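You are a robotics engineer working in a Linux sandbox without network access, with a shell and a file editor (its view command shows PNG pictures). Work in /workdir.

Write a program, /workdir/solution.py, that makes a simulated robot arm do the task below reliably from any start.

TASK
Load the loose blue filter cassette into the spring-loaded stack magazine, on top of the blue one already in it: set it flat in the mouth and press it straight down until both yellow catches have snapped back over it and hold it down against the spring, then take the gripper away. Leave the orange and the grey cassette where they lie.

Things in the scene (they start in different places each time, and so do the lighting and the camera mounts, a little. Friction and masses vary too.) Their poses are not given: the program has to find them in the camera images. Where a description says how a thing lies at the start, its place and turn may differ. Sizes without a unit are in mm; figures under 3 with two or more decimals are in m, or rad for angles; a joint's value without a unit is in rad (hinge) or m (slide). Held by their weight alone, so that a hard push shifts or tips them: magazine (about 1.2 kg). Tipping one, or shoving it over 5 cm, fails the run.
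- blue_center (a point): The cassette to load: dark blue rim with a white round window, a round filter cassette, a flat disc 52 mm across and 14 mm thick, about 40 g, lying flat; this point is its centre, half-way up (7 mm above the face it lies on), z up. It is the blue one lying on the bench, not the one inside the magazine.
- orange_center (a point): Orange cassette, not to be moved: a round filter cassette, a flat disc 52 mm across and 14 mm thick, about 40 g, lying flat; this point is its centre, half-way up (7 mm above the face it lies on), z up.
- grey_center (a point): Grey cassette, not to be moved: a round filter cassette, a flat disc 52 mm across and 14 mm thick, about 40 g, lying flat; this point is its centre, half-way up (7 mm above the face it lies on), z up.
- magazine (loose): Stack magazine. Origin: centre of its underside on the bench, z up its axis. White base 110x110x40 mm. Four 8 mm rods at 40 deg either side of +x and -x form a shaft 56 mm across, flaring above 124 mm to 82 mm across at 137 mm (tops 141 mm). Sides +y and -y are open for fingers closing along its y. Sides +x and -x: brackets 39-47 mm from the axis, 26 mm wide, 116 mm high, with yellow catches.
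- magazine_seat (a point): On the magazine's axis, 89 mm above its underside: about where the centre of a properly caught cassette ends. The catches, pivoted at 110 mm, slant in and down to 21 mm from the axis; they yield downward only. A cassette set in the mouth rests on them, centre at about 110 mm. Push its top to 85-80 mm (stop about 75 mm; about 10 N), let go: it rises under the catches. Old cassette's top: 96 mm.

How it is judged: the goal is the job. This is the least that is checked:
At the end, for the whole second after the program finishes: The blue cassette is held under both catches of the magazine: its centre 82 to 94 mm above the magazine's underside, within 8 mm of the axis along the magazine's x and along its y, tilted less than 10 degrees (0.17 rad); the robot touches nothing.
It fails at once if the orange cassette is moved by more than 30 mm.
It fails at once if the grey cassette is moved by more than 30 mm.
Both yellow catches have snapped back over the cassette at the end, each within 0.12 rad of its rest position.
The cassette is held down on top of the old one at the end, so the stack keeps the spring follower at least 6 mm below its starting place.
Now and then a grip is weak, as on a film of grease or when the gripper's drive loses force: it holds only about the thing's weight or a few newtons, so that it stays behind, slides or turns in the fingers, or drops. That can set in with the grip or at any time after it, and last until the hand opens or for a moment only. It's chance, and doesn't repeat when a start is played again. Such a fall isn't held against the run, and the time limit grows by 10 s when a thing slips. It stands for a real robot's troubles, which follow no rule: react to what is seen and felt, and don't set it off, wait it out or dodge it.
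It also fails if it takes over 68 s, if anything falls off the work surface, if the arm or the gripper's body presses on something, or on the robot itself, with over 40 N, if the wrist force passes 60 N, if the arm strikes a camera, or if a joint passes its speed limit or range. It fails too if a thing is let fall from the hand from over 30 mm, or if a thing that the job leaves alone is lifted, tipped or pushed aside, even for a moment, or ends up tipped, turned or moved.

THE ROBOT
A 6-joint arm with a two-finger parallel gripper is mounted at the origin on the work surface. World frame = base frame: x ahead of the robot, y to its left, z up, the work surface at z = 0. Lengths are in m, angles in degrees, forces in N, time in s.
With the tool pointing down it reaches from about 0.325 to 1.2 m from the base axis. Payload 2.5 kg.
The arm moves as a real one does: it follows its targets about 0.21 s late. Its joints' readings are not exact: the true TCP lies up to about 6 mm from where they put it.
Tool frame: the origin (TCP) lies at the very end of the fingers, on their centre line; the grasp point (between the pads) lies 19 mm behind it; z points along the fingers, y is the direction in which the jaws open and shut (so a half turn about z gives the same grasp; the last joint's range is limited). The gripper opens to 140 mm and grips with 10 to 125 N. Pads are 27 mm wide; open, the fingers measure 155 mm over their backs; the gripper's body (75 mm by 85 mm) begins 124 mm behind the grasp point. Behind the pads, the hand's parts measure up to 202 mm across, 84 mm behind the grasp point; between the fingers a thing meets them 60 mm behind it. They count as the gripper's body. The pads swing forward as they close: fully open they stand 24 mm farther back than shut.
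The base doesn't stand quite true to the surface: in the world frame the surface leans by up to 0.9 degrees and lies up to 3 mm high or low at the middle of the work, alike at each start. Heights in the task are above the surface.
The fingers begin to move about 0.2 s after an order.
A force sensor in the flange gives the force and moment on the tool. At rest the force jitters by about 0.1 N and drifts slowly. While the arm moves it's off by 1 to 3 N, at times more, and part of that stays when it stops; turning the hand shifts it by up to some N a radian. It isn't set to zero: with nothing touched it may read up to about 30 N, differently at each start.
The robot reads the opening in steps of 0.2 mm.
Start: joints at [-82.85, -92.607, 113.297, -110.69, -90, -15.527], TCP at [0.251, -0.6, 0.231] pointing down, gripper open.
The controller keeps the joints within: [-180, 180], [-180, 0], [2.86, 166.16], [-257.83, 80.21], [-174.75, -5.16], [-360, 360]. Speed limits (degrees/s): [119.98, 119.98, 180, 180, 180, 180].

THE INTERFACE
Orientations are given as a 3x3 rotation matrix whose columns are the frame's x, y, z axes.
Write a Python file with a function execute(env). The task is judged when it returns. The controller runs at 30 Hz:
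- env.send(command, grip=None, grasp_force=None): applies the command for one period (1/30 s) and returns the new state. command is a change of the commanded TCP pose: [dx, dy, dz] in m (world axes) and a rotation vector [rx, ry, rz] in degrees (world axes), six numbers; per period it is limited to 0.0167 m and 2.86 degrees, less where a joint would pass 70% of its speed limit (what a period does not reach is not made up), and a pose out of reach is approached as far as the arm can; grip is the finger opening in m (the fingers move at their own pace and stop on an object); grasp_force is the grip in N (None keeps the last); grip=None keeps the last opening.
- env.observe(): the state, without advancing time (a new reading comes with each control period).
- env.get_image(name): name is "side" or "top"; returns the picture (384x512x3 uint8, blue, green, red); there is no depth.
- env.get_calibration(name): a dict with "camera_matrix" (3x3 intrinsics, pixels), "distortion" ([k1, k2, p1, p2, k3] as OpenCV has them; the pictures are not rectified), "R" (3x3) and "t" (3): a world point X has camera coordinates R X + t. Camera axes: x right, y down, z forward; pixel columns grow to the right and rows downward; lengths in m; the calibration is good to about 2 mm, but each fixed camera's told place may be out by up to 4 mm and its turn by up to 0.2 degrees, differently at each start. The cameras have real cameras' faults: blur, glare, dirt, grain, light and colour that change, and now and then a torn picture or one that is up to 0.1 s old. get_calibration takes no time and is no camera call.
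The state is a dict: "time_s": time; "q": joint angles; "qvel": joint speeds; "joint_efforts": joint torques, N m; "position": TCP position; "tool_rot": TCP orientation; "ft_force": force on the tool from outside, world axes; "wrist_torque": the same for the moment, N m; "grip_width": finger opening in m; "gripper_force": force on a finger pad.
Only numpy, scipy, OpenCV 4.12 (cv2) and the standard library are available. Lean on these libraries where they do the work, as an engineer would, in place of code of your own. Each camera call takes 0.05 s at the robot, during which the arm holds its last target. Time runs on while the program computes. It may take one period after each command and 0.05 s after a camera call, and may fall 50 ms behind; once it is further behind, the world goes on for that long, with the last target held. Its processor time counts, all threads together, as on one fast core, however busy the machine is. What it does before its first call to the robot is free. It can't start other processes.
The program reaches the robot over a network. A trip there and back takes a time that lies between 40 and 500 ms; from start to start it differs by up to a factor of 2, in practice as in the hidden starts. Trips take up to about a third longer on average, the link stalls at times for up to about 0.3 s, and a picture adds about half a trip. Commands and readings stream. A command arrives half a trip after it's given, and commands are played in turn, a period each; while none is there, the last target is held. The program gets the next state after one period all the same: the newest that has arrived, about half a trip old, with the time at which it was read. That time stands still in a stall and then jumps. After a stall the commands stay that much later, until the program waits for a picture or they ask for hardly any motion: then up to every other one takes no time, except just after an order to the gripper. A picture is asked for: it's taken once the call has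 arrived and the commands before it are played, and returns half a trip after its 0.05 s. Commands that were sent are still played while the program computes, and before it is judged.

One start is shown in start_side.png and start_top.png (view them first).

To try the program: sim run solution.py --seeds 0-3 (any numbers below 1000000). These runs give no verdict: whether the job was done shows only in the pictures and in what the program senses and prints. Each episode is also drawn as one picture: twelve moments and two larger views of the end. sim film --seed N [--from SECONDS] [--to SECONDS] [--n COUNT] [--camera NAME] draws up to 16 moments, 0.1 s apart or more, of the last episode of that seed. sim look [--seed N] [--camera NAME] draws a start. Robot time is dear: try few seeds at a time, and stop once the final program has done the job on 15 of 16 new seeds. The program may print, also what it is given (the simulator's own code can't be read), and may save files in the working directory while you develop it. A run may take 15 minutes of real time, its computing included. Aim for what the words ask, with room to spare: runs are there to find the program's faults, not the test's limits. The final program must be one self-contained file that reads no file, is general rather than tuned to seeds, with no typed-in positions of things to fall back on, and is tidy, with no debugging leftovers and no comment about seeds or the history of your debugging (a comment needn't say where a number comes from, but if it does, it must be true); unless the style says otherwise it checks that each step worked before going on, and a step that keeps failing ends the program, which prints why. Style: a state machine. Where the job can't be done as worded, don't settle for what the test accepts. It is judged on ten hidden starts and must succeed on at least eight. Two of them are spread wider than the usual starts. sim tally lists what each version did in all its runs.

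View /workdir/start_side.png

View /workdir/start_top.png

```bash
cd /workdir; ls -la; sim --help; sim run --help; sim look --help; nproc; python3 -c "import cv2,scipy,numpy;print(cv2.__version__,scipy.__version__,numpy.__version__)"
```

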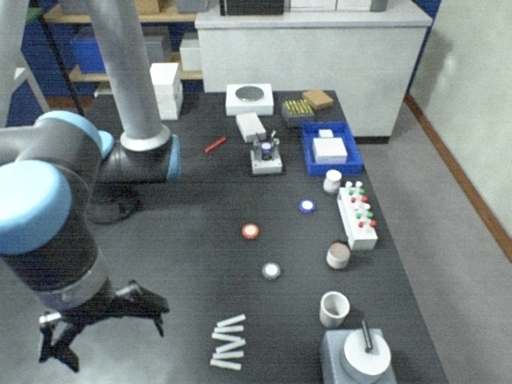

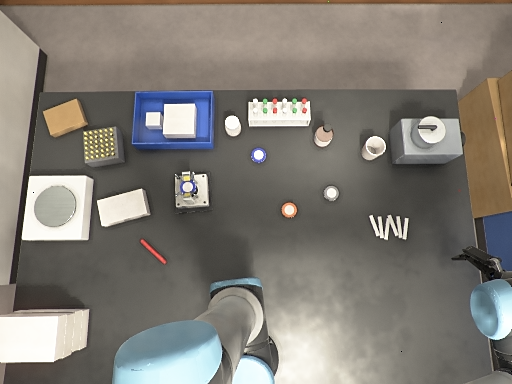

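```text
total 528
drwxr-xr-x  3 agent agent   4096 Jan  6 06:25 .
drwxr-xr-x 23 root  root    4096 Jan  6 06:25 ..
drwxr-xr-x  2 agent agent   4096 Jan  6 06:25 pics
-rw-r--r--  1 agent agent 292553 Jan  1  1970 start_side.png
-rw-r--r--  1 agent agent 231469 Jan  1  1970 start_top.png
usage: sim [-h] {run,look,film,tally} ...

positional arguments:
  {run,look,film,tally}

options:
  -h, --help            show this help message and exit
usage: sim run [-h] [--seeds SEEDS] [--film] program

positional arguments:
  program

options:
  -h, --help     show this help message and exit
  --seeds SEEDS
  --film
usage: sim look [-h] [--seed SEED] [--camera CAMERA]

options:
  -h, --help       show this help message and exit
  --seed SEED
  --camera CAMERA
4
4.12.0 1.16.1 2.3.5
```

```bash
cd /workdir; cat > crop.py <<'E'
import cv2,numpy as np
a=cv2.imread('start_top.png');b=cv2.imread('start_side.png')
A=cv2.resize(a[155:225,157:227],None,fx=10,fy=10,interpolation=cv2.INTER_CUBIC)
B=cv2.resize(b[118:188,230:300],None,fx=10,fy=10,interpolation=cv2.INTER_CUBIC)
cv2.imwrite('c.png',np.hstack([A,B]))
E
python3 crop.py; sim look --seed 1; sim look --seed 2 --camera top; ls pics; sim tally; sim film --help
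```

View /workdir/c.png

```text
picture: /workdir/pics/look_1.png
picture: /workdir/pics/look_2.png
look_1.png
look_2.png
no runs yet
usage: sim film [-h] [--seed SEED] [--from START] [--to STOP] [--n N]
                [--camera CAMERA]

options:
  -h, --help       show this help message and exit
  --seed SEED
  --from START
  --to STOP
  --n N
  --camera CAMERA
```

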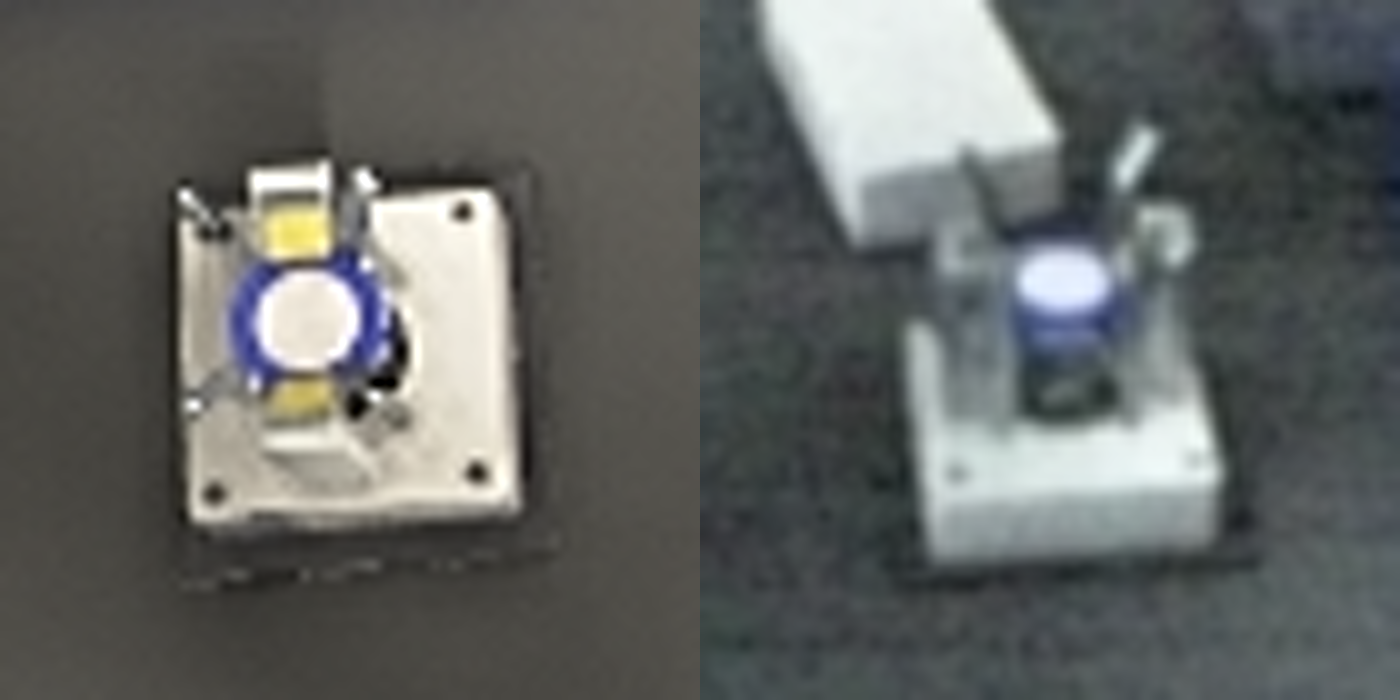

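View /workdir/pics/look_1.png

View /workdir/pics/look_2.png

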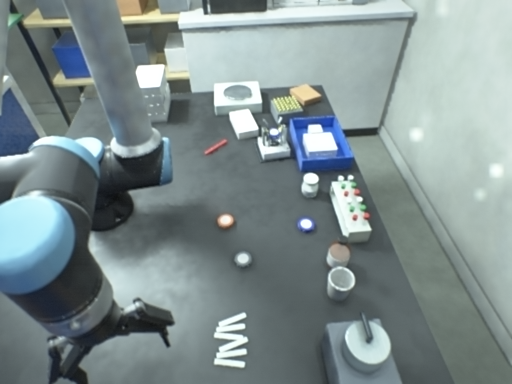

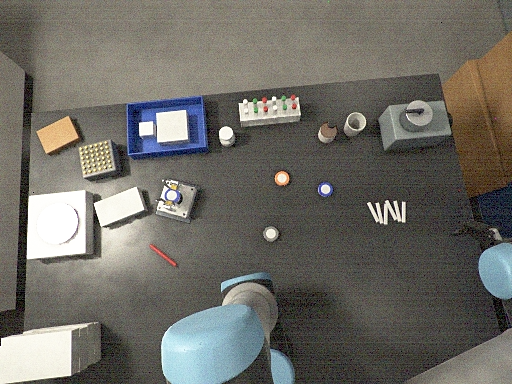

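```bash
cd /workdir; mkdir -p data; cat > cap.py <<'E'
import numpy as np, pickle, time, os
def execute(env):
    s=env.observe()
    d={'cal':{n:env.get_calibration(n) for n in('top','side')},'top':[],'side':[]}
    ts=[s['time_s']]
    for i in range(3):
        d['top'].append(env.get_image('top')); ts.append(env.send([0]*6)['time_s'])
    d['side'].append(env.get_image('side')); ts.append(env.send([0]*6)['time_s'])
    print(np.round(ts,3))
    for n,c in d['cal'].items():
        R=np.array(c['R']);print(n,np.round(-R.T@np.array(c['t']),3),np.round(R[2],3),np.round(np.array(c['camera_matrix'])[[0,0,1],[0,2,2]],1),np.round(c['distortion'],3))
    k=0
    while os.path.exists(f'data/cap{k}.pkl'):k+=1
    try:
        pickle.dump(d,open(f'data/cap{k}_{int(abs(s["ft_force"][0])*1000)}.pkl','wb'))
    except Exception as e: print(e)
    print(int(abs(s["ft_force"][0])*1000))
    print({k:np.round(v,3).tolist() for k,v in s.items()})
E
time sim run cap.py --seeds 0-7; ls data pics
```

```text
seed 0: ran (3.33 s)
  peaks (forces smoothed over 0.04 s; joint_speed as a share of its limit): {'wrist_N': 0.03, 'joint_speed': 0.0}
  printed:
    [0.    0.35  0.792 1.258 1.725]
    top [ 0.3   -0.034  1.197] [ 0.203 -0.018 -0.979] [345.1 263.2 192. ] [-0.055  0.064  0.    -0.    -0.021]
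    side [ 0.48  -0.839  0.898] [ 0.048  0.692 -0.721] [341.3 255.5 191.5] [-0.05  0.06  0.    0.    0.  ]
    6629
    {'time_s': 0.0, 'q': [-82.85, -92.607, 113.297, -110.69, -90.0, -15.528], 'qvel': [0.085, -0.062, -0.167, -0.093, -0.163, -0.003], 'joint_efforts': [0.633, -41.666, -44.476, -4.261, -0.009, 0.008], 'position': [0.251, -0.6, 0.231], 'tool_rot': [[0.386, -0.923, -0.0], [-0.923, -0.386, 0.0], [-0.0, 0.0, -1.0]], 'ft_force': [6.63, 12.206, -20.411], 'wrist_torque': [0.399, -0.034, 0.11], 'gripper_force': 0.0, 'grip_width': 0.14}
seed 1: ran (2.73 s)
  peaks (forces smoothed over 0.04 s; joint_speed as a share of its limit): {'wrist_N': 0.03, 'joint_speed': 0.0}
  printed:
    [0.    0.242 0.592 0.925 1.25 ]
    top [ 0.285 -0.024  1.219] [ 0.211 -0.016 -0.977] [345.1 263.2 192. ] [-0.055  0.064  0.    -0.    -0.021]
    side [ 0.48  -0.825  0.912] [ 0.046  0.684 -0.728] [341.3 255.5 191.5] [-0.05  0.06  0.    0.    0.  ]
    1669
    {'time_s': 0.0, 'q': [-82.85, -92.607, 113.297, -110.69, -90.0, -15.527], 'qvel': [-0.041, 0.026, -0.14, -0.025, 0.186, 0.155], 'joint_efforts': [0.637, -41.693, -44.466, -4.258, 0.014, 0.019], 'position': [0.251, -0.6, 0.231], 'tool_rot': [[0.386, -0.923, -0.0], [-0.923, -0.386, -0.0], [0.0, 0.0, -1.0]], 'ft_force': [1.67, -12.019, -5.274], 'wrist_torque': [0.038, 0.008, 0.011], 'gripper_force': 0.0, 'grip_width': 0.14}
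seed 2: ran (2.98 s)
  peaks (forces smoothed over 0.04 s; joint_speed as a share of its limit): {'wrist_N': 0.03, 'joint_speed': 0.0}
  printed:
    [0.    0.292 0.658 1.058 1.475]
    top [ 0.294 -0.006  1.222] [ 0.206 -0.04  -0.978] [345.1 263.2 192. ] [-0.055  0.064  0.    -0.    -0.021]
    side [ 0.475 -0.821  0.933] [ 0.06   0.664 -0.745] [341.3 255.5 191.5] [-0.05  0.06  0.    0.    0.  ]
    500
    {'time_s': 0.0, 'q': [-82.849, -92.607, 113.297, -110.69, -90.001, -15.527], 'qvel': [-0.063, -0.087, 0.13, 0.048, 0.098, -0.136], 'joint_efforts': [0.633, -41.711, -44.477, -4.261, -0.007, -0.015], 'position': [0.251, -0.6, 0.231], 'tool_rot': [[0.386, -0.923, -0.0], [-0.923, -0.386, 0.0], [-0.0, 0.0, -1.0]], 'ft_force': [-0.5, -4.266, -17.618], 'wrist_torque': [0.112, -0.26, 0.061], 'gripper_force': 0.0, 'grip_width': 0.14}
seed 3: ran (3.11 s)
  peaks (forces smoothed over 0.04 s; joint_speed as a share of its limit): {'wrist_N': 0.03, 'joint_speed': 0.0}
  printed:
    [0.    0.3   0.742 1.15  1.575]
    top [ 0.308 -0.023  1.223] [ 0.177 -0.004 -0.984] [345.1 263.2 192. ] [-0.055  0.064  0.    -0.    -0.021]
    side [ 0.46  -0.817  0.898] [ 0.055  0.684 -0.727] [341.3 255.5 191.5] [-0.05  0.06  0.    0.    0.  ]
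    5877
    {'time_s': 0.0, 'q': [-82.849, -92.607, 113.297, -110.69, -90.0, -15.527], 'qvel': [-0.093, 0.085, 0.034, 0.084, -0.048, -0.094], 'joint_efforts': [0.616, -41.741, -44.481, -4.239, 0.003, -0.003], 'position': [0.251, -0.6, 0.231], 'tool_rot': [[0.386, -0.923, 0.0], [-0.923, -0.386, -0.0], [0.0, -0.0, -1.0]], 'ft_force': [5.878, 0.241, 1.065], 'wrist_torque': [-0.014, -0.075, 0.055], 'gripper_force': 0.0, 'grip_width': 0.14}
seed 4: ran (3.18 s)
  peaks (forces smoothed over 0.04 s; joint_speed as a share of its limit): {'wrist_N': 0.03, 'joint_speed': 0.0}
  printed:
    [0.    0.317 0.75  1.2   1.633]
    top [ 0.285 -0.036  1.224] [ 0.212  0.    -0.977] [345.1 263.2 192. ] [-0.055  0.064  0.    -0.    -0.021]
    side [ 0.495 -0.851  0.927] [ 0.01   0.687 -0.727] [341.3 255.5 191.5] [-0.05  0.06  0.    0.    0.  ]
    14927
    {'time_s': 0.0, 'q': [-82.85, -92.607, 113.297, -110.689, -90.0, -15.527], 'qvel': [-0.026, 0.037, -0.037, -0.099, -0.096, 0.04], 'joint_efforts': [0.629, -41.726, -44.481, -4.253, -0.025, -0.011], 'position': [0.251, -0.6, 0.231], 'tool_rot': [[0.386, -0.923, -0.0], [-0.923, -0.386, 0.0], [-0.0, -0.0, -1.0]], 'ft_force': [-14.928, -1.489, -4.377], 'wrist_torque': [-0.07, 0.408, 0.115], 'gripper_force': 0.0, 'grip_width': 0.14}
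seed 5: ran (2.67 s)
  peaks (forces smoothed over 0.04 s; joint_speed as a share of its limit): {'wrist_N': 0.03, 'joint_speed': 0.0}
  printed:
    [0.    0.242 0.55  0.875 1.208]
    top [ 0.294 -0.011  1.21 ] [ 0.199 -0.034 -0.979] [345.1 263.2 192. ] [-0.055  0.064  0.    -0.    -0.021]
    side [ 0.464 -0.828  0.916] [ 0.053  0.691 -0.721] [341.3 255.5 191.5] [-0.05  0.06  0.    0.    0.  ]
    2570
    {'time_s': 0.0, 'q': [-82.849, -92.607, 113.297, -110.69, -90.0, -15.528], 'qvel': [0.043, 0.186, -0.074, -0.18, 0.044, -0.006], 'joint_efforts': [0.631, -41.764, -44.502, -4.244, -0.03, 0.009], 'position': [0.251, -0.6, 0.231], 'tool_rot': [[0.386, -0.923, 0.0], [-0.923, -0.386, -0.0], [0.0, 0.0, -1.0]], 'ft_force': [2.57, -14.276, -2.872], 'wrist_torque': [-0.991, -0.101, -0.396], 'gripper_force': 0.0, 'grip_width': 0.14}
seed 6: ran (3.0 s)
  peaks (forces smoothed over 0.04 s; joint_speed as a share of its limit): {'wrist_N': 0.03, 'joint_speed': 0.0}
  printed:
    [0.    0.275 0.667 0.95  1.492]
    top [ 0.322 -0.038  1.212] [ 0.187 -0.016 -0.982] [345.1 263.2 192. ] [-0.055  0.064  0.    -0.    -0.021]
    side [ 0.481 -0.84   0.91 ] [ 0.034  0.695 -0.718] [341.3 255.5 191.5] [-0.05  0.06  0.    0.    0.  ]
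    6150
    {'time_s': 0.0, 'q': [-82.85, -92.607, 113.297, -110.69, -90.001, -15.527], 'qvel': [-0.104, 0.151, 0.028, -0.113, -0.07, 0.053], 'joint_efforts': [0.623, -41.728, -44.478, -4.234, 0.013, 0.009], 'position': [0.251, -0.6, 0.231], 'tool_rot': [[0.386, -0.923, -0.0], [-0.923, -0.386, -0.0], [0.0, 0.0, -1.0]], 'ft_force': [-6.15, 16.414, 1.783], 'wrist_torque': [0.501, 0.234, -0.503], 'gripper_force': 0.0, 'grip_width': 0.14}
seed 7: ran (2.85 s)
  peaks (forces smoothed over 0.04 s; joint_speed as a share of its limit): {'wrist_N': 0.03, 'joint_speed': 0.0}
  printed:
    [0.    0.258 0.617 0.983 1.275]
    top [ 0.282 -0.032  1.203] [ 0.214  0.002 -0.977] [345.1 263.2 192. ] [-0.055  0.064  0.    -0.    -0.021]
    side [ 0.462 -0.844  0.917] [ 0.043  0.687 -0.725] [341.3 255.5 191.5] [-0.05  0.06  0.    0.    0.  ]
    3483
    {'time_s': 0.0, 'q': [-82.85, -92.607, 113.297, -110.691, -90.0, -15.528], 'qvel': [-0.078, 0.001, 0.024, -0.001, 0.138, -0.108], 'joint_efforts': [0.629, -41.706, -44.494, -4.215, -0.022, -0.028], 'position': [0.251, -0.6, 0.231], 'tool_rot': [[0.386, -0.923, 0.0], [-0.923, -0.386, -0.0], [0.0, 0.0, -1.0]], 'ft_force': [3.483, -11.496, 1.209], 'wrist_torque': [-0.262, -0.098, -0.123], 'gripper_force': 0.0, 'grip_width': 0.14}
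seed 0 drawn, picture: /workdir/pics/film_8_0.png
seed 1 drawn, picture: /workdir/pics/film_8_1.png
seed 2 drawn, picture: /workdir/pics/film_8_2.png
seed 3 drawn, picture: /workdir/pics/film_8_3.png
seed 4 drawn, picture: /workdir/pics/film_8_4.png
seed 5 drawn, picture: /workdir/pics/film_8_5.png
seed 6 drawn, picture: /workdir/pics/film_8_6.png
seed 7 drawn, picture: /workdir/pics/film_8_7.png
8 run
data:
cap0_14927.pkl
cap0_1669.pkl
cap0_2570.pkl
cap0_3483.pkl
cap0_500.pkl
cap0_5877.pkl
cap0_6150.pkl
cap0_6629.pkl

pics:
film_8_0.png
film_8_1.png
film_8_2.png
film_8_3.png
film_8_4.png
film_8_5.png
film_8_6.png
film_8_7.png
look_1.png
look_2.png

real	0m47.540s
user	0m0.072s
sys	0m0.021s
```

```bash
cd /workdir; cat > rect.py <<'E'
import cv2,numpy as np,pickle,glob
def proj(c,P):
    return cv2.projectPoints(np.asarray(P,float).reshape(-1,3),cv2.Rodrigues(np.array(c['R']))[0],np.array(c['t'],float),np.array(c['camera_matrix']),np.array(c['distortion']))[0].reshape(-1,2)
out=[]
for f in sorted(glob.glob('data/cap*.pkl')):
    d=pickle.load(open(f,'rb'))
    X,Y=np.meshgrid(np.arange(.85,.3,-.0015),np.arange(.45,-.45,-.0015),indexing='ij')
    uv=proj(d['cal']['top'],np.stack([X,Y,X*0+.014],-1)).reshape(*X.shape,2).astype('f4')
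    out.append(cv2.remap(d['top'][0],uv,None,cv2.INTER_CUBIC))
cv2.imwrite('c.png',np.vstack([np.hstack(out[i:i+2]) for i in range(0,8,2)]))
E
python3 rect.py; time (for s in $(seq 100 123); do sim look --seed $s --camera top >/dev/null; done)
python3 - <<'E'
import cv2,numpy as np
im=[cv2.imread(f'/workdir/pics/look_{s}.png')[70:290,110:400] for s in range(100,124)]
cv2.imwrite('/workdir/d.png',cv2.resize(np.vstack([np.hstack(im[i:i+4]) for i in range(0,24,4)]),None,fx=1.3,fy=1.3))
E
```

View /workdir/c.png

View /workdir/d.png

```text

real	1m58.896s
user	0m1.383s
sys	0m0.410s
[ WARN:0@0.014] global loadsave.cpp:275 findDecoder imread_('/workdir/pics/look_100.png'): can't open/read file: check file path/integrity
Traceback (most recent call last):
  File "<stdin>", line 2, in <module>
TypeError: 'NoneType' object is not subscriptable
```

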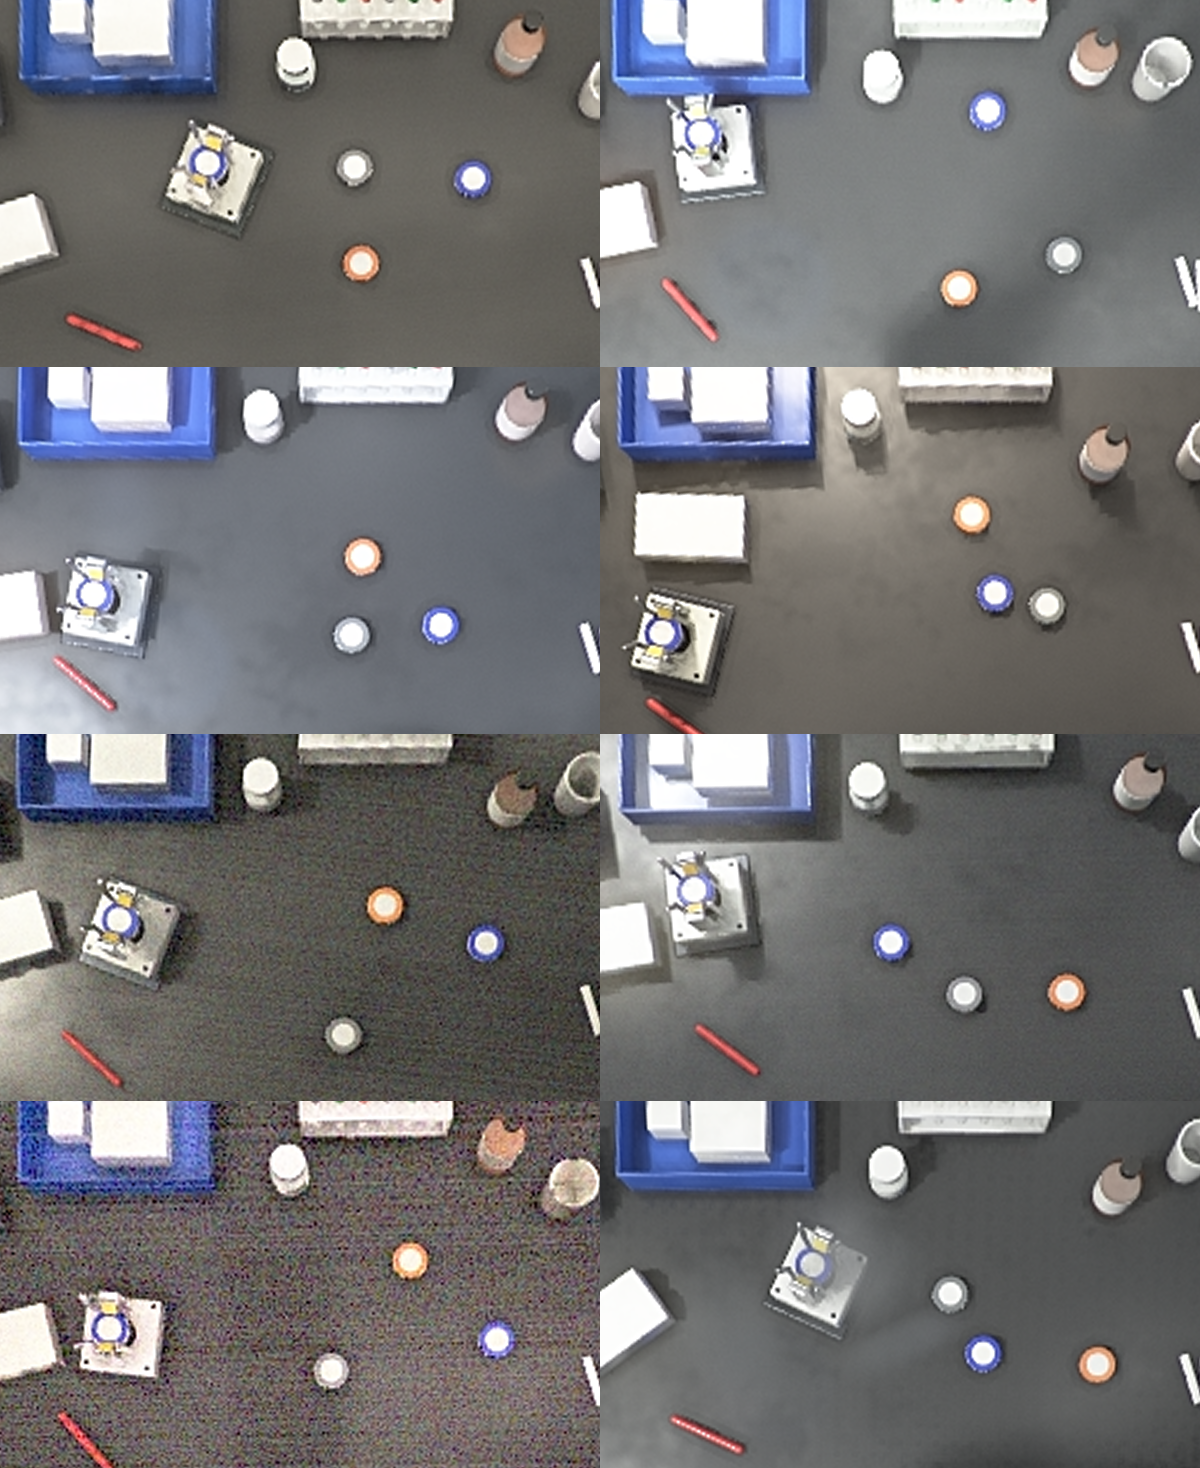

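```text
The path /workdir/d.png does not exist. Please provide a valid path.
```

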